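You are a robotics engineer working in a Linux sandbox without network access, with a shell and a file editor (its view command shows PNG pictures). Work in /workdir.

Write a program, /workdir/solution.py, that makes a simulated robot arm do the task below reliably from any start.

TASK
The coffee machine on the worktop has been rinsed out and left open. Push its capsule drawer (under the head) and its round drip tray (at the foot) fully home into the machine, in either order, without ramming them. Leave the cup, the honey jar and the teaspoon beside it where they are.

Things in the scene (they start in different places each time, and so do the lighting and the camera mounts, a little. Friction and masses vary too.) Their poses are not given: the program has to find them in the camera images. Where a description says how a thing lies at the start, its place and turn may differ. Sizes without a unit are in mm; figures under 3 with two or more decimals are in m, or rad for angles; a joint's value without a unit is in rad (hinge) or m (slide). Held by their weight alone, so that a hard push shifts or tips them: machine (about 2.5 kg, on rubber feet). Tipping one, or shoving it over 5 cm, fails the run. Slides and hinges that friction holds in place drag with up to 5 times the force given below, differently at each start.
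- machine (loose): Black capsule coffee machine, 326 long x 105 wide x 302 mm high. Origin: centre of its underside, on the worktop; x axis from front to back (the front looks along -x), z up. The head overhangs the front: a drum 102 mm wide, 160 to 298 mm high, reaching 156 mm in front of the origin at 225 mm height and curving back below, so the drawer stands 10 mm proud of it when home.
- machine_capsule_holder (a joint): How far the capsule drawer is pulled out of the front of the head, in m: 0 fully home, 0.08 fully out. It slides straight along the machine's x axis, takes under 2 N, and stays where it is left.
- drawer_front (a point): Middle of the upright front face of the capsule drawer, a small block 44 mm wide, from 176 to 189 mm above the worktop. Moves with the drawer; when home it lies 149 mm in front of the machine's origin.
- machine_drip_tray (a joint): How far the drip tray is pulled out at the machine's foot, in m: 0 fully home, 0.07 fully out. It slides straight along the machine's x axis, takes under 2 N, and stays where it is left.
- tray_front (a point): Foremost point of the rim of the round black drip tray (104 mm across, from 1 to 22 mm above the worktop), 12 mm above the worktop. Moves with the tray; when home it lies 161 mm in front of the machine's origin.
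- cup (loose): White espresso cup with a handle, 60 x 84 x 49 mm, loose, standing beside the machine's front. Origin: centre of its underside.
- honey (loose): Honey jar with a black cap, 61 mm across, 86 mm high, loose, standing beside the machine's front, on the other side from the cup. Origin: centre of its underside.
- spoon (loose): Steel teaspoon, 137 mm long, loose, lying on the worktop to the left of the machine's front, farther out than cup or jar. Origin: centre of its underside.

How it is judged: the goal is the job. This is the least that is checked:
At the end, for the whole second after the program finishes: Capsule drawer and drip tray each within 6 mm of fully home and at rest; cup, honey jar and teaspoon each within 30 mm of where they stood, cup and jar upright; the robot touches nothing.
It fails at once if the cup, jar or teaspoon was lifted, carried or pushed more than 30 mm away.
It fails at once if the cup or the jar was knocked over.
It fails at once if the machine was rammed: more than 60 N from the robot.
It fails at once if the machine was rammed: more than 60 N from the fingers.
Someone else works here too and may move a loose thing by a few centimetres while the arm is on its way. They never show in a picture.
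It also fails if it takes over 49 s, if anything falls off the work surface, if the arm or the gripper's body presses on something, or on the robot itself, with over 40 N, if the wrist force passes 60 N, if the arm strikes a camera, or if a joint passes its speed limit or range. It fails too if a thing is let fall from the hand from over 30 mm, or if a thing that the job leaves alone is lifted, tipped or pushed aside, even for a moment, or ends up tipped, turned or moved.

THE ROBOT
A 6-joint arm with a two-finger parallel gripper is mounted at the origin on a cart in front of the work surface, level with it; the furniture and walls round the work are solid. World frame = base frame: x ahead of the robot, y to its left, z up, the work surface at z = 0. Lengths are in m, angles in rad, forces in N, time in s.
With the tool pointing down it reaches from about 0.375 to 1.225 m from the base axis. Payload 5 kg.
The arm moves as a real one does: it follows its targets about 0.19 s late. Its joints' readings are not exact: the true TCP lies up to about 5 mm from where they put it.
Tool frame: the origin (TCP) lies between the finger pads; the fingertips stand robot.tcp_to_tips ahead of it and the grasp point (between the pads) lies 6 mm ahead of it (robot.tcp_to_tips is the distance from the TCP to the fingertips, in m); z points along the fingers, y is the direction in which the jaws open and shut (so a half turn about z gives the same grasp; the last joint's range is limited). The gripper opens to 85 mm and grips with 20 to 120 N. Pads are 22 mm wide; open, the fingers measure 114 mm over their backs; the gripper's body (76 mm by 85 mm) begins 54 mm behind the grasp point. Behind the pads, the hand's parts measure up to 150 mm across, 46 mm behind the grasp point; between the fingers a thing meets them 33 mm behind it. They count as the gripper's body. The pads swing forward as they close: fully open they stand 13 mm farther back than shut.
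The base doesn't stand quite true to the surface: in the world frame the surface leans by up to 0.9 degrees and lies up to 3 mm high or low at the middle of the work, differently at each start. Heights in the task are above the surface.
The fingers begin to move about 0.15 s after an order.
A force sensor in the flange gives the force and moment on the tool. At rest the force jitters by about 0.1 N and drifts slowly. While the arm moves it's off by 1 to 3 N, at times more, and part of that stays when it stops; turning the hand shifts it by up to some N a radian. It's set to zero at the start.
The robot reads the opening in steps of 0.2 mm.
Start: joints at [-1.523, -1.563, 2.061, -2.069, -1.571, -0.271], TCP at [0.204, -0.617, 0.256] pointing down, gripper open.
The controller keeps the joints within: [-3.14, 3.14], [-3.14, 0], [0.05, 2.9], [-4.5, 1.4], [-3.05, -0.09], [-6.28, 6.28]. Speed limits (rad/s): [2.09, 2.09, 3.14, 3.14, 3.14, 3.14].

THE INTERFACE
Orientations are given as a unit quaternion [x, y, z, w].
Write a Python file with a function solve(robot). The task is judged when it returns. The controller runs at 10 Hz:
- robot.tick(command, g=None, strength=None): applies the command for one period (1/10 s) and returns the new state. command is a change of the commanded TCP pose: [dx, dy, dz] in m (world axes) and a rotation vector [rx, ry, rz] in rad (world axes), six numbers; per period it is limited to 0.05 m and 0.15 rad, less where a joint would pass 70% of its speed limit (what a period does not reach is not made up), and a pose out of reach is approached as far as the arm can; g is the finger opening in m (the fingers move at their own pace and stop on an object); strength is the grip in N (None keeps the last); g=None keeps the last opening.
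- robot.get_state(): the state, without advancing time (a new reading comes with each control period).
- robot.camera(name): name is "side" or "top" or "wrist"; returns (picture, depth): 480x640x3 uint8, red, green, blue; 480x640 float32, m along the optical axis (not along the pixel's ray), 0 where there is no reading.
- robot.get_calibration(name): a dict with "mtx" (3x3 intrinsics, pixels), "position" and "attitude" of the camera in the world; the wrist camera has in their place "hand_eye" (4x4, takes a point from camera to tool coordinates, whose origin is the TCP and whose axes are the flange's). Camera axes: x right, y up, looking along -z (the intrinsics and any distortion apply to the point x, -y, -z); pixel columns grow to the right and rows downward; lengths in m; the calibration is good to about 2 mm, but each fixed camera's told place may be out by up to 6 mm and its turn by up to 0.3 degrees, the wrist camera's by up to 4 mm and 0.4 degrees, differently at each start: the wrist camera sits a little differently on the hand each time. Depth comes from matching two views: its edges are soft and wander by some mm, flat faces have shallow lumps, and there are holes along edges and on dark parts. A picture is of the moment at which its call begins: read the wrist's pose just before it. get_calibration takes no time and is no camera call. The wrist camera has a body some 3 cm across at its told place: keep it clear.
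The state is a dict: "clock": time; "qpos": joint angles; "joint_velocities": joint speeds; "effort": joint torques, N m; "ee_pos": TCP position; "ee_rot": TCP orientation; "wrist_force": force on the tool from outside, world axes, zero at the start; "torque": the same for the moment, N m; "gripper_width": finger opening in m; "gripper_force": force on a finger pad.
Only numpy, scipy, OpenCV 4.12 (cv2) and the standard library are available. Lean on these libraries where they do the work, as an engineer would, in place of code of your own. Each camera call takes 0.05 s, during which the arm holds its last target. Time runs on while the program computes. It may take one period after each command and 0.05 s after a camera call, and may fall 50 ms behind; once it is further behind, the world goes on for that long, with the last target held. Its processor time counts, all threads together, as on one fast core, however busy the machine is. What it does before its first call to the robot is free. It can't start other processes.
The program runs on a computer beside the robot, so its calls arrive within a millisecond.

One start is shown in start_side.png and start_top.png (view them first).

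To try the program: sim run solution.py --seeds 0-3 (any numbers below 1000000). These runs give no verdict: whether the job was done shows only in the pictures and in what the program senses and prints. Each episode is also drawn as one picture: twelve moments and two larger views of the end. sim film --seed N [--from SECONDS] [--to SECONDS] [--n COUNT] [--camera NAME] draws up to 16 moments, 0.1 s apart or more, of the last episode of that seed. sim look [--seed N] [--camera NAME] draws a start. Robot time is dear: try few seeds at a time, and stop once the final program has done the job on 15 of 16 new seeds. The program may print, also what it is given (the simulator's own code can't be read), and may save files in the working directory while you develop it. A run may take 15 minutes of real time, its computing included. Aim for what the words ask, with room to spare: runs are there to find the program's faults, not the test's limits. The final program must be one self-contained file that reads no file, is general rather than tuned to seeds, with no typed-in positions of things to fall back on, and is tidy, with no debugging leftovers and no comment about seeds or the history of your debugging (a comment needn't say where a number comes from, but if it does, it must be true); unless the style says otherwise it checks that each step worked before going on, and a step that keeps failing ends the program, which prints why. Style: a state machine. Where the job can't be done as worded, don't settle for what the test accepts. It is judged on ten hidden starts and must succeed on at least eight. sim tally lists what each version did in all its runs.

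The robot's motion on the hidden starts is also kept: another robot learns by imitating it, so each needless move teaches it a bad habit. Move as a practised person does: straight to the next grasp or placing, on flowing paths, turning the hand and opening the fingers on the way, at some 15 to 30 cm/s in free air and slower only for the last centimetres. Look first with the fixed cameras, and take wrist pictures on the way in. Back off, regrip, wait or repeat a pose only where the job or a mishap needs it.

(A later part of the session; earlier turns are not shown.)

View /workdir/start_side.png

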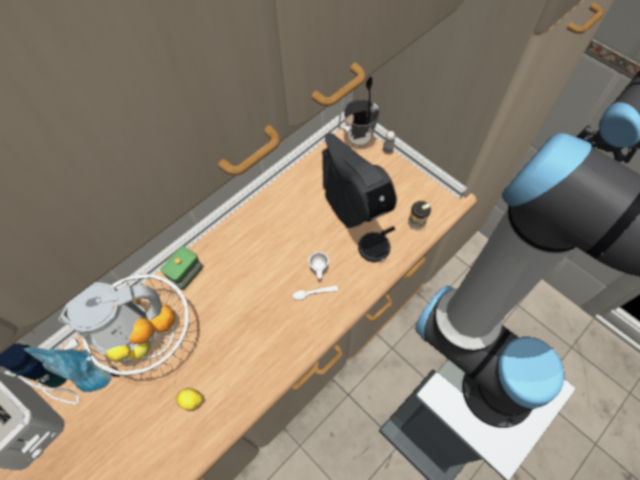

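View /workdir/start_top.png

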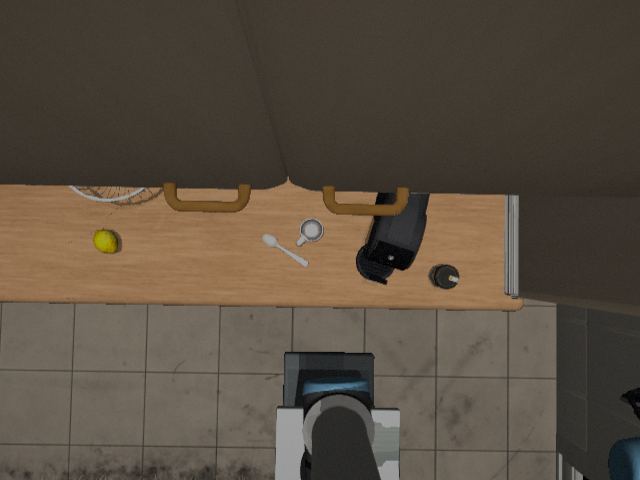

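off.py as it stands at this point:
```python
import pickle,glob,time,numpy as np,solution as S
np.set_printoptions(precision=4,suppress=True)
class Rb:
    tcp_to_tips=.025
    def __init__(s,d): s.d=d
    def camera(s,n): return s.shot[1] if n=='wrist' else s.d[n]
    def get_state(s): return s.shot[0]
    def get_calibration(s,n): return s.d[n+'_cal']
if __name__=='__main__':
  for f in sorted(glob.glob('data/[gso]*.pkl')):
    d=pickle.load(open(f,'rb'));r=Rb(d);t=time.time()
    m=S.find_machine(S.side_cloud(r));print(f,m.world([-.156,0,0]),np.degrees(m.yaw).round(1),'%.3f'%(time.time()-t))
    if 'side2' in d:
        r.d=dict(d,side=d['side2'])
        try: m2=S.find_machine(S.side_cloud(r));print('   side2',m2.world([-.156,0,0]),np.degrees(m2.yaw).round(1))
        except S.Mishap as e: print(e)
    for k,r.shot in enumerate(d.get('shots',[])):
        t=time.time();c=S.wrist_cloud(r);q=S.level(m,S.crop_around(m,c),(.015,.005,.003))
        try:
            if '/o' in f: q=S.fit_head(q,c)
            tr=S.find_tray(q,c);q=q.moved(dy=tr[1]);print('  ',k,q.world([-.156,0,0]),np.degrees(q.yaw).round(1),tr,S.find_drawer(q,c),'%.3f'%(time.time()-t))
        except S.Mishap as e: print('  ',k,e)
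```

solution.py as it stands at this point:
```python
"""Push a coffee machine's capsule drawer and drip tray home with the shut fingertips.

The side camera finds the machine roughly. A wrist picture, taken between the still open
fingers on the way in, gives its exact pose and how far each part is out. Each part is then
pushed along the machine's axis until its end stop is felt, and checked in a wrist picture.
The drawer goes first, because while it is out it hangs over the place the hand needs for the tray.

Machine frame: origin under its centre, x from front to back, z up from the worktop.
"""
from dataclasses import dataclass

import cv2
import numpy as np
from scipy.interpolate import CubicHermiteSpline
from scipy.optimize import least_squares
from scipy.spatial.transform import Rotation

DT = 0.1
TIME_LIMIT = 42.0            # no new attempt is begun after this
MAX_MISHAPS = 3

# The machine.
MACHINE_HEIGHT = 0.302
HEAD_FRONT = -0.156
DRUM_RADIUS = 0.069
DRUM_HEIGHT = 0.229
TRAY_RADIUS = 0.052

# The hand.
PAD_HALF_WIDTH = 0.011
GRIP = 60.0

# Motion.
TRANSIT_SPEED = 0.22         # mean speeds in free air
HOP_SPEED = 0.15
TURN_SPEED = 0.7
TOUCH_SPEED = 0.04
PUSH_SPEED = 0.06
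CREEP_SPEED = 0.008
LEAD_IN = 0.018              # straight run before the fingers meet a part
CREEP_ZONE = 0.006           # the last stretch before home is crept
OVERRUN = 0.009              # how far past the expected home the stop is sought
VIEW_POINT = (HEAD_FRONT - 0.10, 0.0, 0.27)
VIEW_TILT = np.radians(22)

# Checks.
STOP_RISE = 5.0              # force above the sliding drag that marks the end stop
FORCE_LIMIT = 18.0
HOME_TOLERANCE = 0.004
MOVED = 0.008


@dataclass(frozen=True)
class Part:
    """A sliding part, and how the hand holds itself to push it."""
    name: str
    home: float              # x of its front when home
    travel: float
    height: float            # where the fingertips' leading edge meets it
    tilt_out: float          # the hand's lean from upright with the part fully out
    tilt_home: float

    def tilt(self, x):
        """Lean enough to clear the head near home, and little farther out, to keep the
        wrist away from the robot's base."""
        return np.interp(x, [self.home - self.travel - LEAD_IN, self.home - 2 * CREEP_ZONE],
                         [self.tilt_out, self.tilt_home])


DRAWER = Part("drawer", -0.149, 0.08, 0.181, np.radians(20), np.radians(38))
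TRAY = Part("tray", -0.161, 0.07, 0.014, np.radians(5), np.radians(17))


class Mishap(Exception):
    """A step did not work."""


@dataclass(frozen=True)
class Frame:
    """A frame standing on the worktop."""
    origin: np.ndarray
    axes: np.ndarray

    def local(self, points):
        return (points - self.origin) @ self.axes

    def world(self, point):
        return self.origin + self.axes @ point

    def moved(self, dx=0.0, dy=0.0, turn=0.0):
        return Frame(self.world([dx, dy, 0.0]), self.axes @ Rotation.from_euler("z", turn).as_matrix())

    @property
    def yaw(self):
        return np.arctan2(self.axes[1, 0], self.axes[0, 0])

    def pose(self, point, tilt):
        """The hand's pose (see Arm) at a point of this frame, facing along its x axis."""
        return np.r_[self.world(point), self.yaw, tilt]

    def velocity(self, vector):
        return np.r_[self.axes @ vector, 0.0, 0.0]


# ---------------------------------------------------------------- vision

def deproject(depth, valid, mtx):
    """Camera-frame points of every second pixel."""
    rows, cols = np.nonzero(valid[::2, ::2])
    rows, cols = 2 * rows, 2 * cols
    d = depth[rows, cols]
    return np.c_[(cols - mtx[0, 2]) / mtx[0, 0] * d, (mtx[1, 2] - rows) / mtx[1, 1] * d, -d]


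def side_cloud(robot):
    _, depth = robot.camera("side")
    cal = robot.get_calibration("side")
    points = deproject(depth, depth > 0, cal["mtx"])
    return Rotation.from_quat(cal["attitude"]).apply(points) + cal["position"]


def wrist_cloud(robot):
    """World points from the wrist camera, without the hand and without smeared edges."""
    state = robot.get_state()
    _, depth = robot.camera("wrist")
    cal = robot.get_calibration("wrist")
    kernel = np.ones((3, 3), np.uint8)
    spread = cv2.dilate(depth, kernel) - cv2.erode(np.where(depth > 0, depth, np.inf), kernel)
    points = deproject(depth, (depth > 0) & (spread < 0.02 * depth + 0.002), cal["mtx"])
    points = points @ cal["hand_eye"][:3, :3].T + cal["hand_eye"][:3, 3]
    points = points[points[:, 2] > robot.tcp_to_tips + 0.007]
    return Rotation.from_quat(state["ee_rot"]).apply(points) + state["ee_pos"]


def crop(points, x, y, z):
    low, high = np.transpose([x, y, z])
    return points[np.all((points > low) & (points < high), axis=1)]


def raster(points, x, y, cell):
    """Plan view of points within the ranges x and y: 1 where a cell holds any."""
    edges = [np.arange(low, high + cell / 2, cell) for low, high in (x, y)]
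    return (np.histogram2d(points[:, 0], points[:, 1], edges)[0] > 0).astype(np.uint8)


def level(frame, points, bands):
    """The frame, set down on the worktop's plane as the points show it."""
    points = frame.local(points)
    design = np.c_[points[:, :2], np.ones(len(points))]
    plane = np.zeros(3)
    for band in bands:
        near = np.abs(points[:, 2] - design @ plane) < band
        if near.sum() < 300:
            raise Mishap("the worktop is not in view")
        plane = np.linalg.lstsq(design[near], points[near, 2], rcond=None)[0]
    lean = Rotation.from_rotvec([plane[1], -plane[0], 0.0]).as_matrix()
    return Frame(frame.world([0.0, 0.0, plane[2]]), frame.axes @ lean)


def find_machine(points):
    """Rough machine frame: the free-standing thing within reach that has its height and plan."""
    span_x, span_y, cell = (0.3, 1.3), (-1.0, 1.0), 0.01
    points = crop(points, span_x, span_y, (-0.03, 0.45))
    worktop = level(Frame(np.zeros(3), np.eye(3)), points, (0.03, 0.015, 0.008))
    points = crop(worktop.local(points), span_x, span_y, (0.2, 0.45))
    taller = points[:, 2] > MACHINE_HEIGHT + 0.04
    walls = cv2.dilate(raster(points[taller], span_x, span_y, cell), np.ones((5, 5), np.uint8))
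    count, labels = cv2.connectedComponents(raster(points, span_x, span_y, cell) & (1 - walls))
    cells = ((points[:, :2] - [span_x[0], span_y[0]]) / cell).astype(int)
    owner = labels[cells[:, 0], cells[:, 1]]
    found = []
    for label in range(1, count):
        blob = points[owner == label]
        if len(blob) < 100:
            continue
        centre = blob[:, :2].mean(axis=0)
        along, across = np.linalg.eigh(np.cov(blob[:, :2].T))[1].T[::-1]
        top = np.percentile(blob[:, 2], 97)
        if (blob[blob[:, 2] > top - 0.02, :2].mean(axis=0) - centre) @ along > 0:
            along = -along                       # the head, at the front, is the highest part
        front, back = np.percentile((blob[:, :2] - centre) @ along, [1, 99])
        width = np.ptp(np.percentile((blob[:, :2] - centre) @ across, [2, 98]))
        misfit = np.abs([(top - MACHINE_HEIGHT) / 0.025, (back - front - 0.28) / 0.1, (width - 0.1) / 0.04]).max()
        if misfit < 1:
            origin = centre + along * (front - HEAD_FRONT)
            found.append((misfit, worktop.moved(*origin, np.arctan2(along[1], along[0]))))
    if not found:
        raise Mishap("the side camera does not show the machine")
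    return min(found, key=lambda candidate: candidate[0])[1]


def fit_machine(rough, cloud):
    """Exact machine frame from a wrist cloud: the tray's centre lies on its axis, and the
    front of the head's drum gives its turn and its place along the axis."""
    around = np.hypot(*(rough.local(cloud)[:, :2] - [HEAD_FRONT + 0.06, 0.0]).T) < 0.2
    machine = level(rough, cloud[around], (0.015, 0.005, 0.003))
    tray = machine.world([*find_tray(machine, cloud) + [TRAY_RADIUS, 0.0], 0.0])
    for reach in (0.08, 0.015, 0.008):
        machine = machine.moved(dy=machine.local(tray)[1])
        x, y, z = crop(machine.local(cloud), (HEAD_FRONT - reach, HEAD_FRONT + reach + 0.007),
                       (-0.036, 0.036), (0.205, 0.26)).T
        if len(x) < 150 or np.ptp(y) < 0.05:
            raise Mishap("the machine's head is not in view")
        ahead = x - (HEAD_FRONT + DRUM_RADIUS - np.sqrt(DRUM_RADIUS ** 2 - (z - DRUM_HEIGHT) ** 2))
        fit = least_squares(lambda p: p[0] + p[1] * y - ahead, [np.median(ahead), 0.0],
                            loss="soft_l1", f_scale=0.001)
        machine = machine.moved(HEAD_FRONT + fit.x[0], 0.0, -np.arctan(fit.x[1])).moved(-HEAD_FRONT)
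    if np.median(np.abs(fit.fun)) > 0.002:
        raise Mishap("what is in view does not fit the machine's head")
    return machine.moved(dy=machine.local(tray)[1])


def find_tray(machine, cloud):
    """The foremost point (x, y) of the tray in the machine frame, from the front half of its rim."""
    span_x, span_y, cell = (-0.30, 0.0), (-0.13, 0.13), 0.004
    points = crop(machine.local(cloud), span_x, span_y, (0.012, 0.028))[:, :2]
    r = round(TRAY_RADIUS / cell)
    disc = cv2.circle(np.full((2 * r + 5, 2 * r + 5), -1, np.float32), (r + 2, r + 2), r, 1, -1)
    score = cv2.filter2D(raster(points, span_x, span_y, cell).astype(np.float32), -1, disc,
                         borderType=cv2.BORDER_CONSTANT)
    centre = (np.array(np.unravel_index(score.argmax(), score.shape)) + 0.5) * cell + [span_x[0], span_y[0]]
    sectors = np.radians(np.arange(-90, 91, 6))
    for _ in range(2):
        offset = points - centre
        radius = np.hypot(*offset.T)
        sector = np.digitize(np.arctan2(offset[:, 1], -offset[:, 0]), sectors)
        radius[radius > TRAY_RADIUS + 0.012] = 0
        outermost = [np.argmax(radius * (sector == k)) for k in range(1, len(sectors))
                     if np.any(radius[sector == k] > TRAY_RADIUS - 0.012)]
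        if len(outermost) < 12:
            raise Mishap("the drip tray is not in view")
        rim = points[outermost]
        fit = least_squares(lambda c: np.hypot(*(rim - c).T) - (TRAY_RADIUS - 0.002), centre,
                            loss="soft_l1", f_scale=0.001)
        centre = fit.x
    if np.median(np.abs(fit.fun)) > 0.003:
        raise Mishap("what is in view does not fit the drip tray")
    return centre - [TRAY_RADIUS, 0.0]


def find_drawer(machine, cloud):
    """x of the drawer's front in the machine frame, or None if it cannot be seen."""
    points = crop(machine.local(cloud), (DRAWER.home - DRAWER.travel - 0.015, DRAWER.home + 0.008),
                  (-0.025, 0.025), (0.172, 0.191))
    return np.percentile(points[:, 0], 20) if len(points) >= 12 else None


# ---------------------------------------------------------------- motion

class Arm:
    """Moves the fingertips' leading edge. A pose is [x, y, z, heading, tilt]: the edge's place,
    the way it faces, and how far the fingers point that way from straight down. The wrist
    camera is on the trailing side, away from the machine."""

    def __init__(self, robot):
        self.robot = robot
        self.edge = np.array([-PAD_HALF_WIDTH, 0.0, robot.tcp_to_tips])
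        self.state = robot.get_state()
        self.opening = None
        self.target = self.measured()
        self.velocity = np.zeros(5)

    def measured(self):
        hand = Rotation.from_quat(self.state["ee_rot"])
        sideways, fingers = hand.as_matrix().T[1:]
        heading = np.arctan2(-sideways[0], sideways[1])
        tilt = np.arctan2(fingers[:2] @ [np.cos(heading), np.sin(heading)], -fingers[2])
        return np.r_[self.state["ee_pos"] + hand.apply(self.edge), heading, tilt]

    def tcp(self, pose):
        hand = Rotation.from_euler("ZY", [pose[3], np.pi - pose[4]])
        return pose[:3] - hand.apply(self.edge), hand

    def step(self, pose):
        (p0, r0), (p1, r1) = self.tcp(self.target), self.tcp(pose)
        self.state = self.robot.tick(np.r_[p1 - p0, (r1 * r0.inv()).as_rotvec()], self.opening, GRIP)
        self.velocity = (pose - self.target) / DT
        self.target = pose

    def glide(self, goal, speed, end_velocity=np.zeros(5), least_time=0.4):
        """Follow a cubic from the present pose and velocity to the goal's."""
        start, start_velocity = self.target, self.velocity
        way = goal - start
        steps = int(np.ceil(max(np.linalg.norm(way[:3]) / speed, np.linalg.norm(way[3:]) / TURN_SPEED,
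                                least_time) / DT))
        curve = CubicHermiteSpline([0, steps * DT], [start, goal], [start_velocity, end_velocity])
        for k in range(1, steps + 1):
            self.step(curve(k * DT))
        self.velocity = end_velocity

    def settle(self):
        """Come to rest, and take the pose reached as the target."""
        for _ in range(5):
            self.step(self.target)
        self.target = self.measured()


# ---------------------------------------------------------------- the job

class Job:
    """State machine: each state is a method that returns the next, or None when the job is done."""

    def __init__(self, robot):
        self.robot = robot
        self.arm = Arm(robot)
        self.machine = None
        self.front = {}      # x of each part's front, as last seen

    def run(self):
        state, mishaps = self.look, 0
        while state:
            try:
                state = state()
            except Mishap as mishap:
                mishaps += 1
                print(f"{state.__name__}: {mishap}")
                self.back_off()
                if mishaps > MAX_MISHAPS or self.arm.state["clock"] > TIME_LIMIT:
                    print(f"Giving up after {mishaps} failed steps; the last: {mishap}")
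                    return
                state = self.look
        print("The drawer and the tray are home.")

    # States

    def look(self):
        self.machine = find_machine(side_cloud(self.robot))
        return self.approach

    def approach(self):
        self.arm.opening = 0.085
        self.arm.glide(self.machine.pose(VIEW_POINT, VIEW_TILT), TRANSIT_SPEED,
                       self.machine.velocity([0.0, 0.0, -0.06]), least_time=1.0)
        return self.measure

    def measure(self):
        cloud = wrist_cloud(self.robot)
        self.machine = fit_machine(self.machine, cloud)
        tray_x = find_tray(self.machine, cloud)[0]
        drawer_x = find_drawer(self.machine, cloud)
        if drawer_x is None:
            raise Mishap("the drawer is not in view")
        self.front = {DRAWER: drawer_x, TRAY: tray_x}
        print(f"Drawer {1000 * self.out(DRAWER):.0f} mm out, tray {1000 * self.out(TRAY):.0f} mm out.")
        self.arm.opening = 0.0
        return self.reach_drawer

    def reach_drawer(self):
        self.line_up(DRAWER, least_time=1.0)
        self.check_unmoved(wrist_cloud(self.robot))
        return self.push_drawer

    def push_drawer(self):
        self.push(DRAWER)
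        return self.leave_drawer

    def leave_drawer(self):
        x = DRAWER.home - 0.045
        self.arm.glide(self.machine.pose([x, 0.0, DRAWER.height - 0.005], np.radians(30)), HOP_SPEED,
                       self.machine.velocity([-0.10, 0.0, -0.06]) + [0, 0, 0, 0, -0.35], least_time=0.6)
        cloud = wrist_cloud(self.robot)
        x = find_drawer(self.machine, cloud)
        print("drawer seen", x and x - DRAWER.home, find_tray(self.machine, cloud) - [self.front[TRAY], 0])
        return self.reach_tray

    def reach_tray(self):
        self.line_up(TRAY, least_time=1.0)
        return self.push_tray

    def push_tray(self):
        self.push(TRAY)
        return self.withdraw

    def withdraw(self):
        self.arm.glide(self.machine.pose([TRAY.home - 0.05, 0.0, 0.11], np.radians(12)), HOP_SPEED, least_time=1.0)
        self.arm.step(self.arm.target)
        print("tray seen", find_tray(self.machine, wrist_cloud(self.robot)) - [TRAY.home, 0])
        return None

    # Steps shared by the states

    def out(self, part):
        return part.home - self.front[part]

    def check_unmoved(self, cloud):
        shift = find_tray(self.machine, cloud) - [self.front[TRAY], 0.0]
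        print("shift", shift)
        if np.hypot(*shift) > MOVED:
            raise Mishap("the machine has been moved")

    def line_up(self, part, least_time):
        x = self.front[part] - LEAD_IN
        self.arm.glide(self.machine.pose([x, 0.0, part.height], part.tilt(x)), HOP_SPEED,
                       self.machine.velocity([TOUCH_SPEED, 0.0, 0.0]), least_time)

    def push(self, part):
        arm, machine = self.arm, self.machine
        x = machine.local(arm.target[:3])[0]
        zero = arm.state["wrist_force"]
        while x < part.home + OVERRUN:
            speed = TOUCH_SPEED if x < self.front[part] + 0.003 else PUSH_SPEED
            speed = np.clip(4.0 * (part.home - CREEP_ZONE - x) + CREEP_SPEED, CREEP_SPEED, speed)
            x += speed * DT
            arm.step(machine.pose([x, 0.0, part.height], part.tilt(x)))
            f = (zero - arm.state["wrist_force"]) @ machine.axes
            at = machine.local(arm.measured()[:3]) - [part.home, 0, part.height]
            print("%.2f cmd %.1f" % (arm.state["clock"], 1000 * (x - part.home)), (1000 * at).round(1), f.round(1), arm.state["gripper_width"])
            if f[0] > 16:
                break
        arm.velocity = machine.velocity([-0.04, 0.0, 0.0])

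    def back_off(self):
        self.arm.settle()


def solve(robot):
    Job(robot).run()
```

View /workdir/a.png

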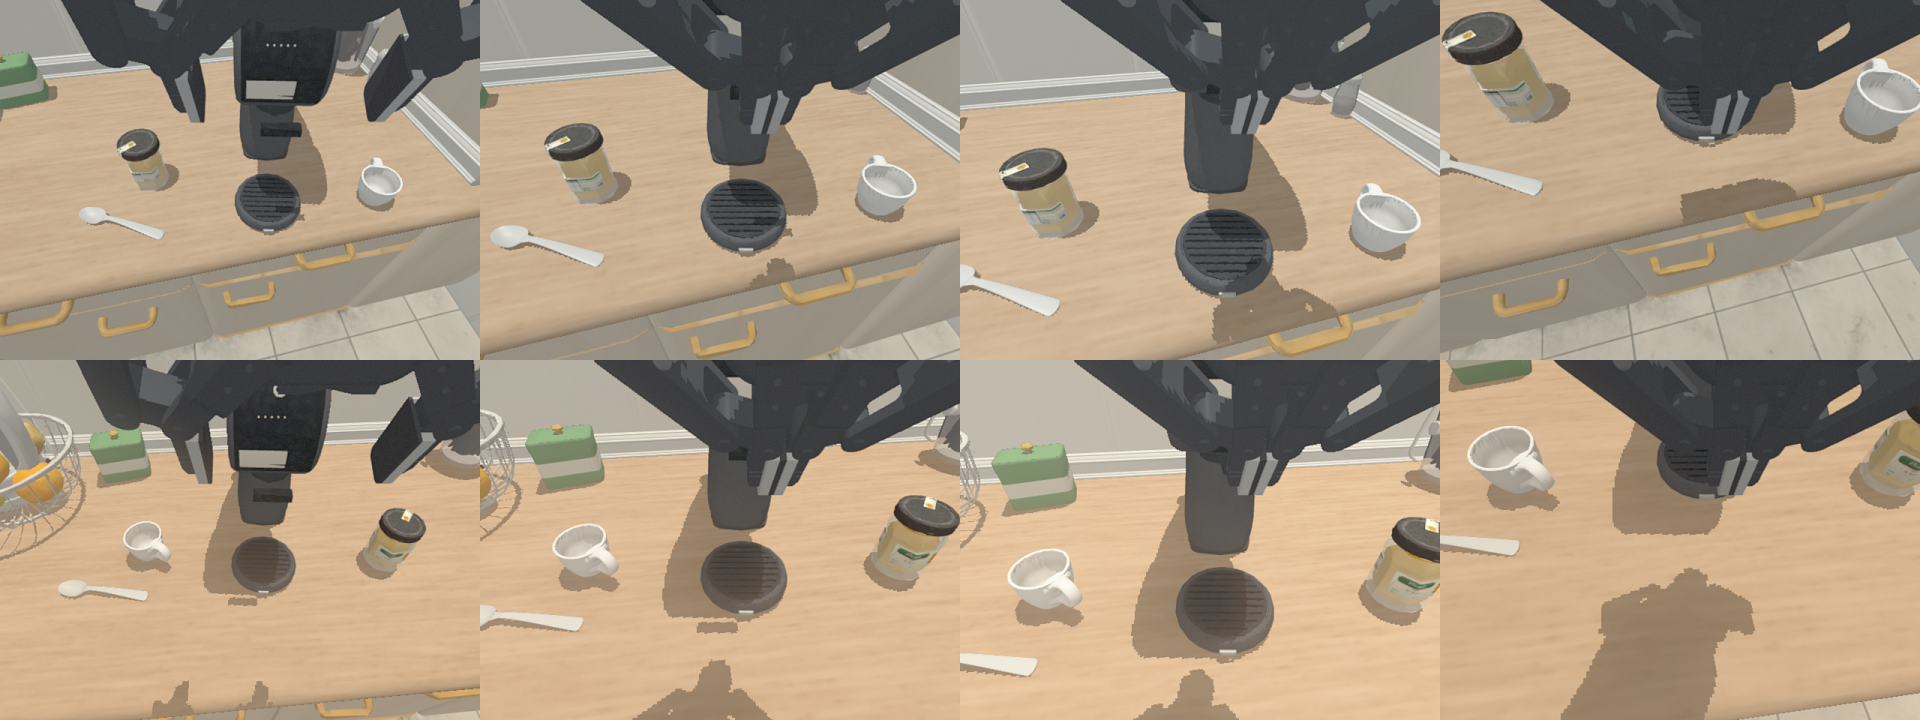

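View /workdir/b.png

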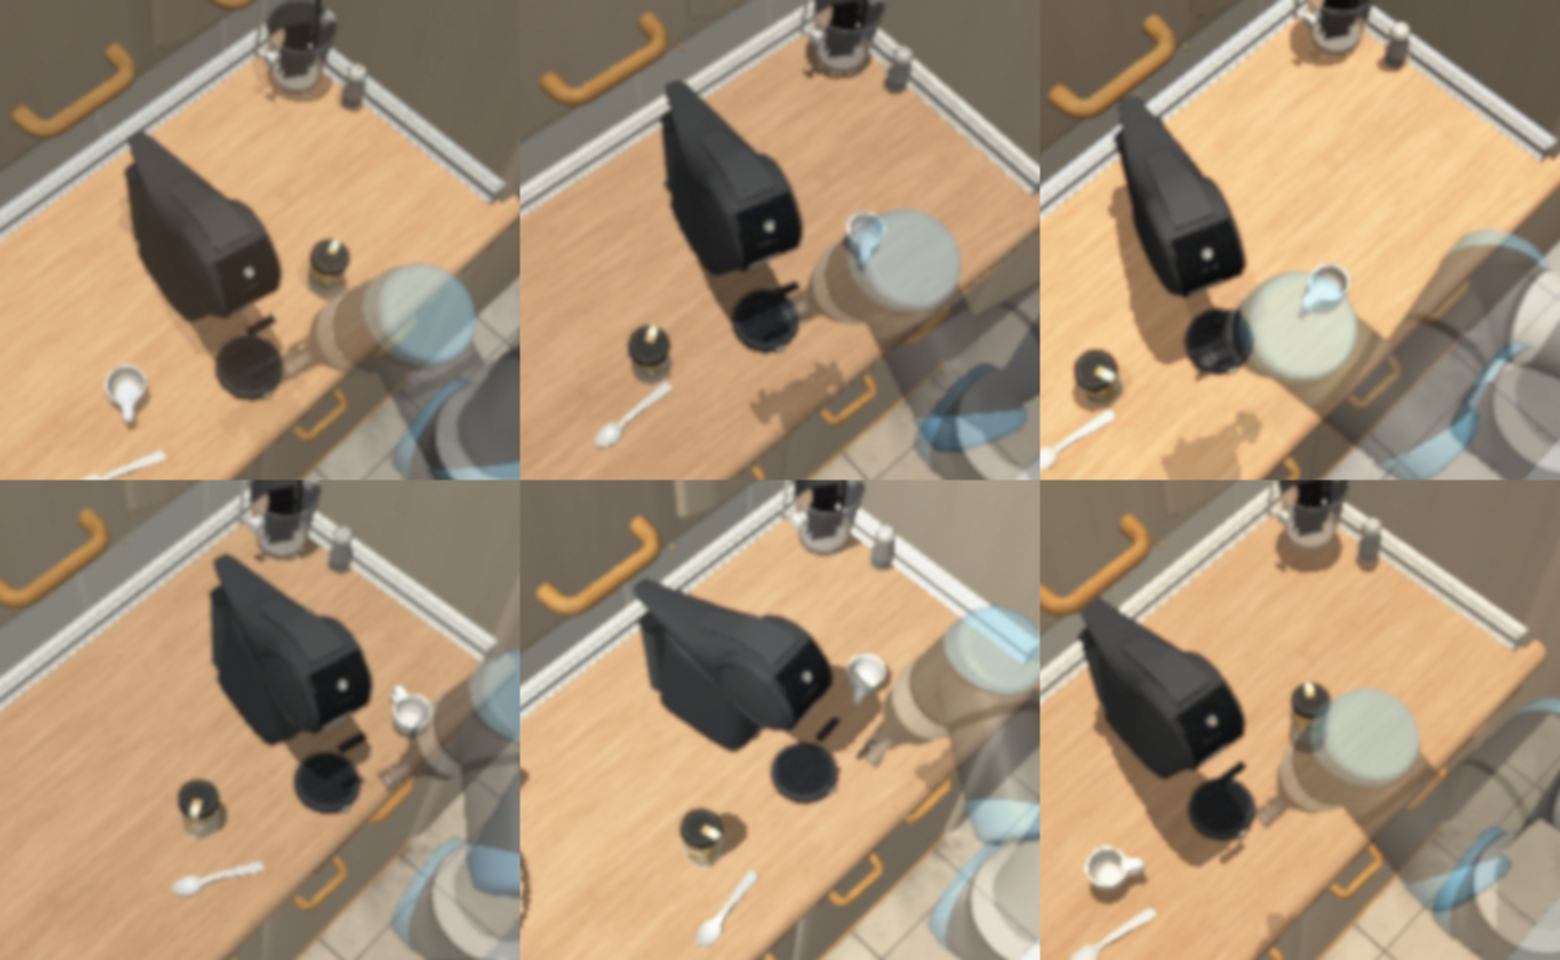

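```bash
cd /workdir; python3 - <<'E'
s=open('solution.py').read()
a=s.index('# ---------------------------------------------------------------- the job')
s=s[:a]+'''# ---------------------------------------------------------------- the job

class Job:
    """State machine: each state is a method that returns the next, or None when the job is done.
    A step that fails raises Mishap, which leads through back_off to a fresh look."""

    def __init__(self, robot):
        self.robot = robot
        self.arm = Arm(robot)
        self.machine = None
        self.front = {}          # x of each part's front in the machine frame

    def run(self):
        state, mishaps = self.look, 0
        while state:
            try:
                state = state()
            except Mishap as mishap:
                print(f"Step '{state.__name__}' failed: {mishap}.")
                mishaps += 1
                if mishaps > MAX_MISHAPS or self.arm.state["clock"] > LAST_RETRY:
                    self.back_off()
                    print(f"Giving up after {mishaps} failed steps.")
                    return
                state = self.back_off
        print("The drawer and the tray are home.")

    # States

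    def look(self):
        try:
            self.machine = find_machine(side_cloud(self.robot))
        except Mishap:
            if self.machine is None:     # on a retry the arm may hide it: the last sighting serves
                raise
        return self.approach

    def approach(self):
        self.arm.opening = OPEN
        self.arm.glide(self.machine.pose(VIEW_POINT, VIEW_TILT), TRANSIT_SPEED, least_time=1.0,
                       end_velocity=self.machine.velocity([0.0, 0.0, -0.06]))
        return self.measure

    def measure(self):
        cloud = wrist_cloud(self.robot)
        self.machine = fit_machine(self.machine, cloud)
        self.front = {DRAWER: find_drawer(self.machine, cloud), TRAY: find_tray(self.machine, cloud)[0]}
        print(", ".join(f"{part.name} {1000 * (part.home - x):.0f} mm out" for part, x in self.front.items()))
        if self.is_out(DRAWER):
            return self.reach_drawer
        return self.reach_tray if self.is_out(TRAY) else None

    def reach_drawer(self):
        self.line_up(DRAWER)
        self.check_tray_at(self.front[TRAY], MOVED, "the machine has been moved")
        return self.push_drawer

    def push_drawer(self):
        self.push(DRAWER)
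        return self.leave_drawer

    def leave_drawer(self):
        onward = self.machine.velocity([-0.10, 0.0, -0.06], tilt_rate=-0.35)
        self.arm.glide(self.machine.pose(CLEAR_POINT, CLEAR_TILT), HOP_SPEED, least_time=0.6, end_velocity=onward)
        self.check_tray_at(self.front[TRAY], MOVED, "the machine has been moved")
        return self.reach_tray if self.is_out(TRAY) else self.withdraw

    def reach_tray(self):
        self.line_up(TRAY)
        return self.push_tray

    def push_tray(self):
        self.push(TRAY)
        return self.withdraw

    def withdraw(self):
        self.arm.glide(self.machine.pose(END_POINT, VIEW_TILT), HOP_SPEED, least_time=1.0)
        self.arm.step(self.arm.target)
        self.check_tray_at(TRAY.home, HOME_TOLERANCE, "the tray does not look home")
        return None

    def back_off(self):
        """Stop; if the fingers are at the machine, draw them straight back from it."""
        arm = self.arm
        if self.machine is not None:
            x = self.machine.local(arm.target[:3])[0]
            if x > VIEW_POINT[0] + 0.01:
                away = self.machine.velocity([-min(0.03, x - VIEW_POINT[0]), 0.0, 0.0])
                arm.velocity = away
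                arm.glide(arm.target + away, HOP_SPEED, least_time=0.4)
        arm.settle()
        return self.look

    # Steps shared by the states

    def is_out(self, part):
        return part.home - self.front[part] > HOME_TOLERANCE

    def check_tray_at(self, x, tolerance, complaint):
        """The tray shows past the shut fingers, so it also tells whether the machine has shifted."""
        error = find_tray(self.machine, wrist_cloud(self.robot)) - [x, 0.0]
        if abs(error[0]) > tolerance or abs(error[1]) > MOVED:
            raise Mishap(complaint)

    def line_up(self, part):
        """Shut the fingers and swing in front of the part, arriving along its slide."""
        x = self.front[part] - LEAD_IN
        self.arm.opening = 0.0
        self.arm.glide(self.machine.pose([x, 0.0, part.height], part.tilt(x)), HOP_SPEED, least_time=1.0,
                       end_velocity=self.machine.velocity([TOUCH_SPEED, 0.0, 0.0]), guarded=True)
        if self.arm.state["gripper_width"] > 0.01:
            raise Mishap("the fingers have not shut")

    def push(self, part):
        """Slide the part in, slowing to a creep, until the force jumps above its drag at the end stop."""
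        arm, machine = self.arm, self.machine
        x = machine.local(arm.target[:3])[0]
        zero = arm.state["wrist_force"]
        forces = [0.0]
        while x < part.home + OVERRUN:
            speed = TOUCH_SPEED if x < self.front[part] + 0.003 else PUSH_SPEED
            x += DT * np.clip(CREEP_SPEED + BRAKING * (part.home - CREEP_ZONE - x), CREEP_SPEED, speed)
            arm.step(machine.pose([x, 0.0, part.height], part.tilt(x)))
            force = (zero - arm.state["wrist_force"]) @ machine.axes[:, 0]
            edge = machine.local(arm.measured()[:3])
            if edge[0] > part.home - STOP_WINDOW and force > np.median(forces[-5:]) + STOP_RISE:
                print(f"{part.name}: end stop felt {1000 * (edge[0] - part.home):+.1f} mm from where it was "
                      f"expected, after a drag of {np.median(forces[-5:]):.1f} N")
                self.front[part] = part.home
                arm.velocity = machine.velocity([-TOUCH_SPEED, 0.0, 0.0])
                return
            if min(force, forces[-1]) > JAM_FORCE:
                raise Mishap(f"the {part.name} resists before it is home")
            if edge[0] > self.front[part] and np.hypot(edge[1], edge[2] - part.height) > OFF_LINE:
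                raise Mishap(f"the fingers are off the {part.name}'s line")
            forces.append(force)
        raise Mishap(f"no end stop was felt on the {part.name}")


def solve(robot):
    Job(robot).run()
'''
def rep(a,b):
    global s
    assert s.count(a)==1,a
    s=s.replace(a,b)
rep('TIME_LIMIT = 42.0            # no new attempt is begun after this','LAST_RETRY = 36.0            # no new attempt is begun after this time')
rep('GRIP = 60.0','OPEN = 0.085\nGRIP = 60.0')
a=s.index('LEAD_IN = ');b=s.index('\n\n@dataclass(frozen=True)\nclass Part')
s=s[:a]+'''BRAKING = 4.5                # speed allowed per distance left to the creep, 1/s
LEAD_IN = 0.018              # straight run before the fingers meet a part
CREEP_ZONE = 0.003           # the creep begins this far before the expected home
OVERRUN = 0.010              # how far past the expected home the end stop is sought

# Waypoints of the fingertips in the machine frame, and the hand's lean from upright there.
VIEW_POINT = (HEAD_FRONT - 0.10, 0.012, 0.27)    # head, drawer and tray show between the open fingers
VIEW_TILT = np.radians(22)
CLEAR_POINT = (HEAD_FRONT - 0.038, 0.0, 0.176)   # on the way from the drawer down to the tray
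CLEAR_TILT = np.radians(30)
END_POINT = (HEAD_FRONT - 0.04, 0.0, 0.145)      # clear of the machine, with the tray in view

# Checks.
STOP_RISE = 3.0              # force above the sliding drag that marks the end stop
STOP_WINDOW = 0.005          # ... if it comes no farther than this before the expected home
JAM_FORCE = 13.0
BUMP_FORCE = 12.0
OFF_LINE = 0.004
HOME_TOLERANCE = 0.004
MOVED = 0.008
'''+s[b:]
rep('self.home - 2 * CREEP_ZONE]','self.home - 0.012]')
rep('''    def velocity(self, vector):
        return np.r_[self.axes @ vector, 0.0, 0.0]''','''    def velocity(self, vector, tilt_rate=0.0):
        """A rate of change of the hand's pose, from a vector in this frame."""
        return np.r_[self.axes @ vector, 0.0, tilt_rate]''')
rep('''"""x of the drawer's front in the machine frame, or None if it cannot be seen."""''','''"""x of the drawer's front in the machine frame."""''')
rep('''    return np.percentile(points[:, 0], 20) if len(points) >= 12 else None''','''    if len(points) < 12:
        raise Mishap("the drawer is not in view")
    return np.percentile(points[:, 0], 10)''')
rep('''end_velocity=np.zeros(5), least_time=0.4):
        """Follow a cubic from the present pose and velocity to the goal's."""
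        start, start_velocity = self.target, self.velocity
        way = goal - start''','''least_time, end_velocity=np.zeros(5), guarded=False):
        """Follow a cubic from the present pose and velocity to the goal's; if guarded, fail on a bump."""
        way = goal - self.target''')
rep('''[start, goal], [start_velocity, end_velocity])
''','''[self.target, goal], [self.velocity, end_velocity])
        zero = self.state["wrist_force"]
''')
rep('''            self.step(curve(k * DT))
''','''            self.step(curve(k * DT))
            if guarded and np.linalg.norm(self.state["wrist_force"] - zero) > BUMP_FORCE:
                raise Mishap("the hand has met something")
''')
rep('''        if (blob[blob[:, 2] > top - 0.02, :2].mean(axis=0) - centre) @ along > 0:
            along = -along                       # the head, at the front, is the highest part
''','''        crown = blob[blob[:, 2] > top - 0.02, :2].mean(axis=0) - centre
        if crown @ along > 0:
            along = -along                       # the head, at the front, is the highest part
''')
rep("origin = centre + along * (front - HEAD_FRONT)","origin = centre + along * (front - HEAD_FRONT) + across * (crown @ across)")
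rep("until its end stop is felt, and checked in a wrist picture.","until its end stop is felt where the picture put it.")
open('solution.py','w').write(s)
E
cat > off.py <<'E'
import pickle,glob,time,numpy as np,solution as S,kin
np.set_printoptions(precision=4,suppress=True,linewidth=150)
class Rb:
    tcp_to_tips=.025
    def __init__(s,d): s.d=d
    def camera(s,n): return s.shot[1] if n=='wrist' else s.d[n]
    def get_state(s): return s.shot[0]
    def get_calibration(s,n): return s.d[n+'_cal']
for f in sorted(glob.glob('data/[or]*.pkl')):
    d=pickle.load(open(f,'rb'));r=Rb(d)
    m=S.find_machine(S.side_cloud(r));print(f,m.world([-.156,0,0]),np.degrees(m.yaw).round(1))
    for k,r.shot in enumerate(d['shots']):
        if r.shot[0]['gripper_width']<.05: continue
        t=time.time();c=S.wrist_cloud(r)
        try:
            q=S.fit_machine(m,c);print('  ',k,q.world([-.156,0,0]),np.degrees(q.yaw).round(1),'hand',q.local(r.shot[0]['ee_pos']),'tray',S.find_tray(q,c)[0].round(4)+.161,S.find_drawer(q,c).round(4)+.149,'%.3f'%(time.time()-t))
        except S.Mishap as e: print('  ',k,e)
# joint speeds and elbow angle over the whole motion, for extreme placements
from scipy.spatial.transform import Rotation as R
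class Fake:
    tcp_to_tips=.025
    def __init__(s): s.p=kin.T0[:3,3].copy();s.r=R.from_matrix(kin.T0[:3,:3]);s.q=[kin.q0];s.P=[s.p]
    def get_state(s): return dict(ee_pos=s.p,ee_rot=s.r.as_quat(),wrist_force=np.zeros(3),gripper_width=0,clock=0)
    def tick(s,c,*a):
        s.p=s.p+c[:3];s.r=R.from_rotvec(c[3:])*s.r;s.q.append(kin.ik(s.p,s.r.as_matrix(),s.q[-1])[0]);s.P.append(s.p);return s.get_state()
for x,y,yaw in ((.46,-.15,-25),(.46,-.15,10),(.46,0,5),(.46,.1,10),(.46,.2,-25),(.46,.2,10),(.62,.22,-25),(.62,-.15,10)):
    r=Fake();j=S.Job(r);j.machine=S.Frame(np.zeros(3),np.eye(3)).moved(x,y,np.radians(yaw)).moved(.156);j.check_tray_at=lambda *a:0
    j.front={S.DRAWER:-.149-.065,S.TRAY:-.161-.06};S.OVERRUN=.002
    for st in (j.approach,j.reach_drawer,j.push_drawer,j.leave_drawer,j.reach_tray,j.push_tray,j.withdraw):
        try: st()
        except S.Mishap: pass
    q=np.array(r.q);print(x,y,yaw,len(q),(abs(np.diff(q,axis=0)).max(0)*10/[2.09,2.09,3.14,3.14,3.14,3.14]).round(2),'q3',q[:,2].max().round(2),q[:,2].argmax(),'q2',q[:,1].min().round(2),'v',np.linalg.norm(np.diff(r.P,axis=0),axis=1).max()*10)
E
OMP_NUM_THREADS=1 python3 off.py
```

```text
data/o_0.521_0.079.pkl [ 0.52    0.0756 -0.0021] -10.1
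   0 the machine's head is not in view
   1 the machine's head is not in view
   2 [ 0.5188  0.068  -0.0009] -10.9 hand [-0.2809 -0.0605  0.3043] tray -0.05149999999999999 -0.03260000000000002 0.022
   3 [ 0.5191  0.0686 -0.0006] -11.9 hand [-0.2761  0.0028  0.3093] tray -0.052799999999999986 -0.03210000000000002 0.023
   4 [ 0.5184  0.0686 -0.0005] -11.4 hand [-0.2754  0.0043  0.2593] tray -0.05210000000000001 -0.0325 0.022
   5 the machine's head is not in view
data/o_0.554_0.064.pkl [0.5596 0.0635 0.0007] -14.8
   0 the machine's head is not in view
   1 the machine's head is not in view
   2 [ 0.5548  0.0527 -0.0036] -14.3 hand [-0.2777 -0.057   0.3103] tray -0.043300000000000005 -0.0479 0.025
   3 [ 0.5547  0.0543 -0.0033] -14.5 hand [-0.273   0.0076  0.3143] tray -0.04319999999999999 -0.04780000000000001 0.025
   4 [ 0.5544  0.0542 -0.0031] -14.4 hand [-0.2737  0.0075  0.2643] tray -0.04349999999999998 -0.048100000000000004 0.023
   5 the machine's head is not in view
data/o_0.589_0.168.pkl [0.5908 0.1719 0.0066] -21.6
   0 the machine's head is not in view
   1 the machine's head is not in view
   2 the machine's head is not in view
   3 [ 0.588   0.1621 -0.0043] -21.8 hand [-0.2774  0.0033  0.3128] tray -0.0383 -0.047500000000000014 0.020
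   4 [ 0.588   0.1626 -0.0041] -21.7 hand [-0.2771  0.0021  0.2627] tray -0.0393 -0.0476 0.020
   5 the machine's head is not in view
data/r_0.1382.pkl [ 0.4793 -0.0659 -0.0069] -14.4
   0 [ 0.4795 -0.0813  0.005 ] -14.6 hand [-0.2781  0.0116  0.2867] tray -0.0403 -0.03620000000000001 0.021
   4 [ 0.4806 -0.0824  0.0049] -14.4 hand [-0.2736  0.0221  0.2686] tray 0.0005000000000000004 0.00269999999999998 0.020
   8 [ 0.4848 -0.0829  0.0049] -14.6 hand [-0.2733  0.019   0.2684] tray 0.0006000000000000172 0.002599999999999991 0.021
   12 [ 0.4896 -0.0846  0.0049] -14.4 hand [-0.2708  0.0199  0.2688] tray 0.0007000000000000062 0.0030999999999999917 0.021
data/r_0.1719.pkl [0.5895 0.1141 0.0013] -6.5
   0 [0.5933 0.1063 0.0008] -7.7 hand [-0.2816  0.0037  0.2989] tray -0.03619999999999998 -0.03310000000000002 0.022
   4 [0.5991 0.1058 0.0006] -7.9 hand [-0.2738  0.0135  0.2783] tray 0.0012000000000000066 0.002799999999999997 0.024
   8 [0.6054 0.1047 0.0006] -7.7 hand [-0.2731  0.0116  0.2786] tray 0.0011000000000000176 0.0030000000000000027 0.024
   12 [0.6118 0.104  0.0005] -7.9 hand [-0.2738  0.0132  0.2784] tray 0.0012999999999999956 0.002799999999999997 0.024
0.46 -0.15 -25 121 [0.27 0.39 0.08 0.24 0.08 0.41] q3 2.8 58 q2 -2.46 v 0.24510347544517794
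0.46 -0.15 10 113 [0.12 0.36 0.09 0.26 0.14 0.34] q3 2.74 75 q2 -2.38 v 0.27700584445771687
0.46 0 5 116 [0.31 0.45 0.08 0.29 0.12 0.41] q3 2.83 78 q2 -2.59 v 0.32831797309472366
0.46 0.1 10 120 [0.45 0.42 0.07 0.26 0.09 0.48] q3 2.82 57 q2 -2.59 v 0.32841756812394535
0.46 0.2 -25 127 [0.81 0.32 0.08 0.31 0.21 0.78] q3 2.65 90 q2 -2.6 v 0.33625586311918365
0.46 0.2 10 125 [0.58 0.35 0.07 0.28 0.11 0.57] q3 2.76 62 q2 -2.59 v 0.3242642558045624
0.62 0.22 -25 130 [0.5  0.21 0.06 0.2  0.15 0.58] q3 2.43 28 q2 -2.24 v 0.3330742965215999
0.62 -0.15 10 113 [0.21 0.23 0.07 0.16 0.12 0.43] q3 2.51 50 q2 -1.97 v 0.3149746953914568
```

```bash
cd /workdir; python3 - <<'E'
s=open('solution.py').read()
def rep(a,b):
    global s
    assert s.count(a)==1,a
    s=s.replace(a,b)
rep("TURN_SPEED = 0.7\n","TURN_SPEED = 0.7             # of the hand, rad/s\nSWING_SPEED = 0.38           # round the base, rad/s: keeps the joints below the controller's limit\n")
rep('''        steps = int(np.ceil(max(np.linalg.norm(way[:3]) / speed, np.linalg.norm(way[3:]) / TURN_SPEED,
                                least_time) / DT))
''','''        swing = np.arctan2(goal[1], goal[0]) - np.arctan2(self.target[1], self.target[0])
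        time = max(np.linalg.norm(way[:3]) / speed, np.linalg.norm(way[3:]) / TURN_SPEED,
                   abs(swing) / SWING_SPEED, least_time)
        steps = int(np.ceil(time / DT))
''')
open('solution.py','w').write(s)
t=open('tail.txt').read()
t=t.replace("    try: _solve(l)\n","""    try:
        j=Job(l); m0=[]; _m=j.measure
        def measure():
            r=_m(); m0.append(j.machine); return r
        j.measure=measure
        j.run(); print('done at %.1f'%j.arm.state['clock'], 'front',m0[0].world([-.156,0,0]).round(3),'yaw %.1f'%np.degrees(m0[0].yaw))
        j.approach(); print('AUDIT',end=' '); j.measure(); print('machine moved',(1000*m0[0].local(j.machine.world([-.156,0,0]))+[156,0,0]).round(1))
""")
open('tail.txt','w').write(t)
E
OMP_NUM_THREADS=1 python3 off.py | tail -8; cat solution.py tail.txt > dbg.py; sim run dbg.py --seeds 5-10
```

```text
0.46 -0.15 -25 121 [0.27 0.39 0.08 0.24 0.08 0.41] q3 2.8 58 q2 -2.46 v 0.24510347544517794
0.46 -0.15 10 113 [0.12 0.36 0.09 0.26 0.14 0.34] q3 2.74 75 q2 -2.38 v 0.27700584445771687
0.46 0 5 121 [0.27 0.45 0.07 0.29 0.12 0.35] q3 2.83 83 q2 -2.59 v 0.2805378412014006
0.46 0.1 10 127 [0.37 0.42 0.07 0.26 0.09 0.4 ] q3 2.82 64 q2 -2.59 v 0.27136302736542345
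0.46 0.2 -25 136 [0.66 0.27 0.06 0.25 0.17 0.64] q3 2.65 99 q2 -2.6 v 0.27473069404508377
0.46 0.2 10 133 [0.48 0.35 0.06 0.23 0.09 0.47] q3 2.76 70 q2 -2.58 v 0.2681170165901922
0.62 0.22 -25 133 [0.47 0.2  0.06 0.19 0.14 0.54] q3 2.43 30 q2 -2.24 v 0.3114446104053334
0.62 -0.15 10 113 [0.21 0.23 0.07 0.16 0.12 0.43] q3 2.51 50 q2 -1.97 v 0.3149746953914568
seed 5: ran (15.65 s, 0.05 s of it while the program computed)
  peaks (forces smoothed over 0.04 s; joint_speed as a share of its limit): {'wrist_N': 13.41, 'joint_speed': 0.53}
  printed:
    drawer 47 mm out, tray 39 mm out
    drawer: end stop felt +4.3 mm from where it was expected, after a drag of 4.0 N
    tray: end stop felt +3.8 mm from where it was expected, after a drag of 2.9 N
    The drawer and the tray are home.
    done at 13.2 front [ 0.588  0.163 -0.004] yaw -21.5
    AUDIT drawer -3 mm out, tray -1 mm out
    machine moved [0.2 0.2 0.1]
    log 0.1668 qmax 2.51
seed 6: ran (15.2 s)
  peaks (forces smoothed over 0.04 s; joint_speed as a share of its limit): {'wrist_N': 16.57, 'joint_speed': 0.52}
  printed:
    drawer 53 mm out, tray 30 mm out
    drawer: end stop felt +3.5 mm from where it was expected, after a drag of 1.2 N
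    tray: end stop felt +2.4 mm from where it was expected, after a drag of 2.3 N
    The drawer and the tray are home.
    done at 12.8 front [0.486 0.109 0.005] yaw -12.4
    AUDIT drawer -3 mm out, tray -0 mm out
    machine moved [ 0.3  0.6 -0. ]
    log 0.1549 qmax 2.73
seed 7: ran (15.1 s)
  peaks (forces smoothed over 0.04 s; joint_speed as a share of its limit): {'wrist_N': 24.7, 'joint_speed': 0.48}
  printed:
    drawer 46 mm out, tray 47 mm out
    drawer: end stop felt +2.8 mm from where it was expected, after a drag of 3.3 N
    tray: end stop felt +1.5 mm from where it was expected, after a drag of 0.9 N
    The drawer and the tray are home.
    done at 12.7 front [0.523 0.086 0.001] yaw -8.1
    AUDIT drawer -3 mm out, tray -1 mm out
    machine moved [ 0.2  0.8 -0.1]
    log 0.1306 qmax 2.71
seed 8: ran (14.8 s)
  peaks (forces smoothed over 0.04 s; joint_speed as a share of its limit): {'wrist_N': 19.63, 'joint_speed': 0.5}
  printed:
    drawer 46 mm out, tray 42 mm out
    drawer: end stop felt +2.0 mm from where it was expected, after a drag of 1.4 N
    tray: end stop felt +1.4 mm from where it was expected, after a drag of 3.0 N
    The drawer and the tray are home.
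    done at 12.4 front [ 0.524  0.081 -0.   ] yaw -16.1
    AUDIT drawer -3 mm out, tray -1 mm out
    machine moved [ 0.3 -0.4 -0. ]
    log 0.1732 qmax 2.68
seed 9: ran (14.8 s)
  peaks (forces smoothed over 0.04 s; joint_speed as a share of its limit): {'wrist_N': 14.95, 'joint_speed': 0.44}
  printed:
    drawer 36 mm out, tray 46 mm out
    drawer: end stop felt +3.5 mm from where it was expected, after a drag of 2.3 N
    tray: end stop felt +4.2 mm from where it was expected, after a drag of 2.4 N
    The drawer and the tray are home.
    done at 12.4 front [ 0.588  0.041 -0.002] yaw -0.9
    AUDIT drawer -3 mm out, tray -2 mm out
    machine moved [0.1 0.4 0.1]
    log 0.1698 qmax 2.63
seed 10: ran (14.2 s)
  peaks (forces smoothed over 0.04 s; joint_speed as a share of its limit): {'wrist_N': 18.18, 'joint_speed': 0.49}
  printed:
    drawer 32 mm out, tray 46 mm out
    drawer: end stop felt +0.0 mm from where it was expected, after a drag of 0.7 N
    tray: end stop felt -0.2 mm from where it was expected, after a drag of 3.1 N
    The drawer and the tray are home.
    done at 11.8 front [0.539 0.065 0.001] yaw -12.4
    AUDIT drawer -3 mm out, tray -1 mm out
    machine moved [-0.1  0.6 -0.1]
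    log 0.1657 qmax 2.68
seed 5 drawn, picture: /workdir/pics/film_20_5.png
seed 6 drawn, picture: /workdir/pics/film_20_6.png
seed 7 drawn, picture: /workdir/pics/film_20_7.png
seed 8 drawn, picture: /workdir/pics/film_20_8.png
seed 9 drawn, picture: /workdir/pics/film_20_9.png
seed 10 drawn, picture: /workdir/pics/film_20_10.png
6 run
```

View /workdir/pics/film_20_6.png

```bash
cd /workdir; sim film --seed 6 --from 4 --to 12.8 --n 16 --camera top; cat > v6.py <<'E'
import pickle,sys,numpy as np,solution as S
from scipy.spatial.transform import Rotation as R
np.set_printoptions(precision=1,suppress=True,linewidth=150)
class Rb:
    tcp_to_tips=.025
    def __init__(s,d): s.d=d
    def camera(s,n): return s.shot[1] if n=='wrist' else s.d[n]
    def get_state(s): return s.shot[0]
    def get_calibration(s,n): return s.d[n+'_cal']
for k in sys.argv[1:]:
    d=pickle.load(open('data/r_%s.pkl'%k,'rb'));r=Rb(d);r.shot=d['shots'][0]
    m=S.fit_machine(S.find_machine(S.side_cloud(r)),S.wrist_cloud(r))
    print(k,[ (1000*(S.find_tray(m,S.wrist_cloud(r))+[.161,0])) for r.shot in d['shots']])
    if k==sys.argv[1]:
      p0=None
      for s in d['states'][28:125:2]:
        h=R.from_quat(s['ee_rot']);p=m.local(s['ee_pos']+h.apply([-.011,0,.025]))*1000
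        print('%.2f'%s['clock'],p,'v %.0f'%(np.linalg.norm(p-p0)/.2 if p0 is not None else 0),'tilt %.0f'%np.degrees(np.arccos(-h.as_matrix()[2,2])),'w %.0f'%(1000*s['gripper_width']));p0=p
E
python3 v6.py 0.1549 0.1668 0.1306 0.1732 0.1698 0.1657
```

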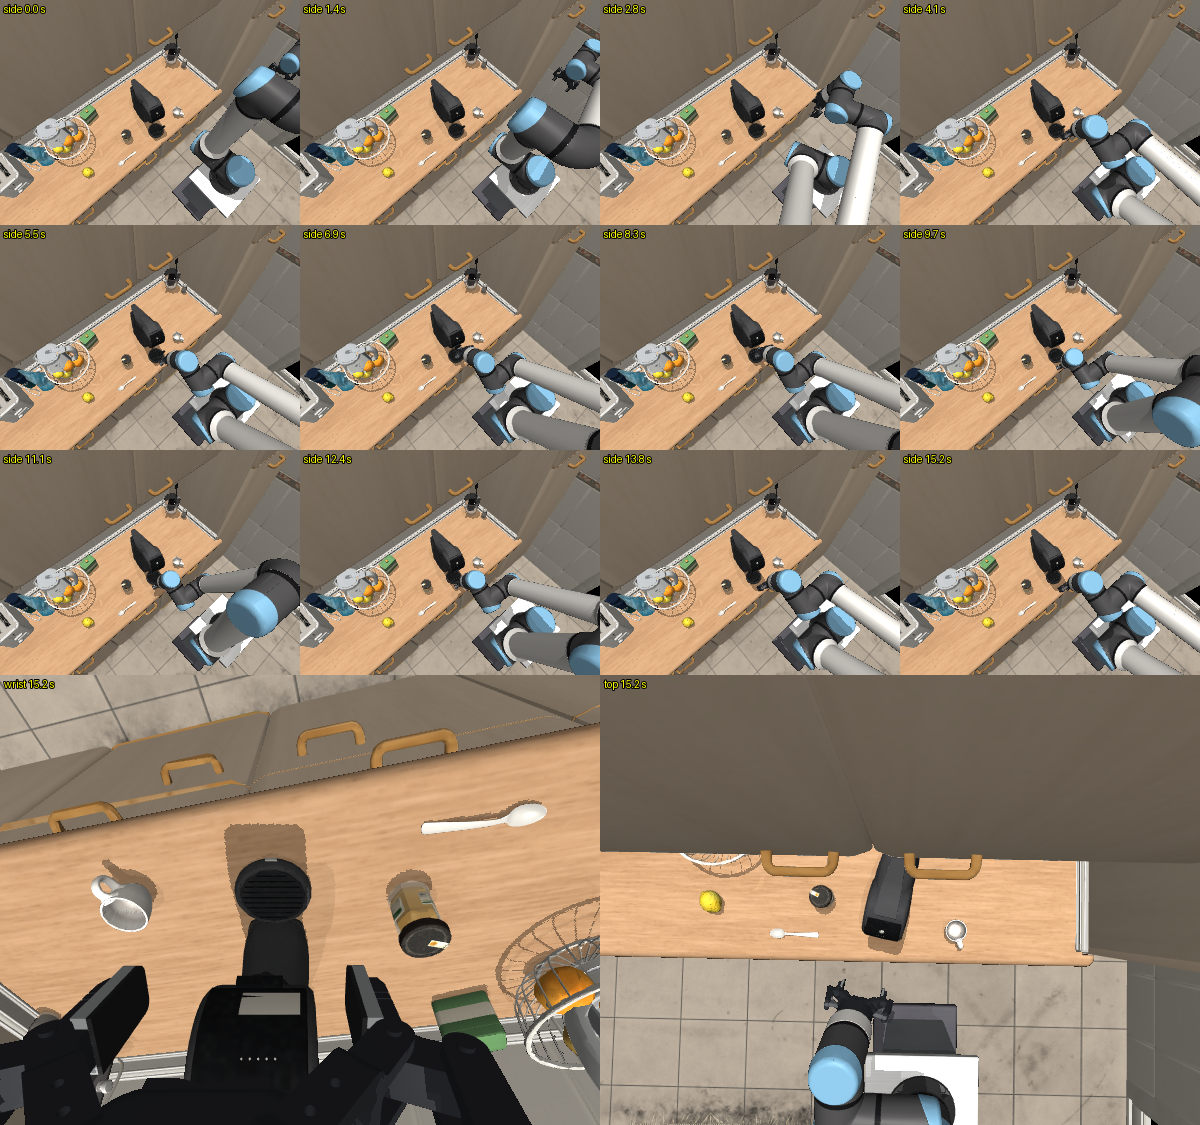

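```text
picture: /workdir/pics/part_0_6.png
0.1549 [array([-30.3,  -0. ]), array([-31.6,   0.8]), array([-32.3,   1.8]), array([-0.6,  1. ]), array([0.7, 0.5])]
2.95 [-262.  -217.4  296.1] v 0 tilt 15 w 85
3.15 [-260.3 -168.4  298.9] v 246 tilt 16 w 85
3.35 [-258.9 -123.1  300.6] v 227 tilt 18 w 85
3.55 [-257.8  -82.2  300.9] v 204 tilt 19 w 85
3.75 [-256.8  -46.6  299.5] v 178 tilt 20 w 85
3.95 [-256.   -17.2  296.1] v 148 tilt 21 w 85
4.15 [-255.4    4.9  290.4] v 114 tilt 21 w 85
4.35 [-255.    18.5  282.2] v 80 tilt 22 w 85
4.60 [-254.4   23.5  270.1] v 66 tilt 22 w 80
4.80 [-251.3   21.   252.7] v 89 tilt 23 w 51
5.00 [-244.9   15.2  229.5] v 123 tilt 23 w 20
5.20 [-236.5    8.3  206.4] v 128 tilt 24 w 0
5.40 [-227.5    2.8  189.2] v 101 tilt 25 w 0
5.65 [-218.4    0.3  181.8] v 60 tilt 26 w 0
5.85 [-210.8    0.1  181.1] v 38 tilt 28 w 0
6.05 [-202.9    0.   181. ] v 40 tilt 29 w 0
6.25 [-193.8    0.   181. ] v 45 tilt 31 w 0
6.45 [-182.4    0.1  181. ] v 57 tilt 33 w 0
6.65 [-170.5    0.1  181. ] v 60 tilt 36 w 0
6.85 [-159.7    0.   180.9] v 54 tilt 38 w 0
7.05 [-153.6    0.   180.9] v 30 tilt 38 w 0
7.25 [-151.1    0.   180.9] v 13 tilt 38 w 0
7.45 [-149.3    0.   180.9] v 9 tilt 38 w 0
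7.65 [-147.7    0.   180.9] v 8 tilt 38 w 0
7.85 [-146.1    0.   180.9] v 8 tilt 38 w 0
8.05 [-145.1    0.1  180.8] v 5 tilt 38 w -0
8.25 [-151.5   -0.   181.7] v 32 tilt 37 w 0
8.45 [-166.4    0.   182.4] v 75 tilt 35 w 0
8.70 [-188.5    0.1  177.5] v 113 tilt 31 w 0
8.90 [-203.3    0.1  162.4] v 106 tilt 27 w 0
9.10 [-214.1    0.1  132.2] v 160 tilt 23 w 0
9.30 [-219.     0.1   93.6] v 194 tilt 19 w 0
9.50 [-218.9    0.1   55.7] v 189 tilt 15 w 0
9.70 [-215.1    0.    27.6] v 142 tilt 12 w 0
9.90 [-208.4   -0.    16.3] v 66 tilt 12 w 0
10.10 [-200.6    0.    14.3] v 40 tilt 13 w 0
10.30 [-192.7    0.    14. ] v 40 tilt 14 w 0
10.50 [-183.8    0.    13.9] v 44 tilt 15 w 0
10.70 [-173.2    0.    13.9] v 53 tilt 17 w 0
10.90 [-166.3    0.1   13.9] v 34 tilt 17 w 0
11.10 [-163.5    0.1   13.9] v 14 tilt 17 w 0
11.30 [-161.7    0.1   13.9] v 9 tilt 17 w 0
11.50 [-160.1    0.1   13.9] v 8 tilt 17 w 0
11.70 [-158.6    0.1   13.8] v 7 tilt 17 w 0
11.90 [-159.6    0.    16.1] v 12 tilt 17 w 0
12.10 [-167.1   -0.    32.8] v 92 tilt 18 w 0
12.30 [-176.6    0.1   64.6] v 166 tilt 19 w 0
12.50 [-185.6    0.1  101.3] v 189 tilt 20 w 0
12.70 [-192.3    0.1  130.6] v 151 tilt 21 w 0
0.1668 [array([-38.8,  -0. ]), array([-39.3,   0.2]), array([-38.9,   1.1]), array([ 0.2, -0.1]), array([ 1.4, -0.2])]
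0.1306 [array([-47.3,  -0. ]), array([-48.9,   0.2]), array([-49.2,   0.8]), array([-0.8,  0.7]), array([1.6, 0.6])]
0.1732 [array([-41.5,   0. ]), array([-42.9,   0.3]), array([-43.2,   1.2]), array([-0.4, -0.3]), array([ 1.3, -0.3])]
0.1698 [array([-45.5,  -0. ]), array([-45.4,   1.2]), array([-45.9,   1.4]), array([0.3, 1.1]), array([1.7, 0.4])]
0.1657 [array([-46.4,  -0.1]), array([-47.3,   1.8]), array([-47.4,   2.1]), array([-0.3,  1.6]), array([0.9, 0.6])]
```

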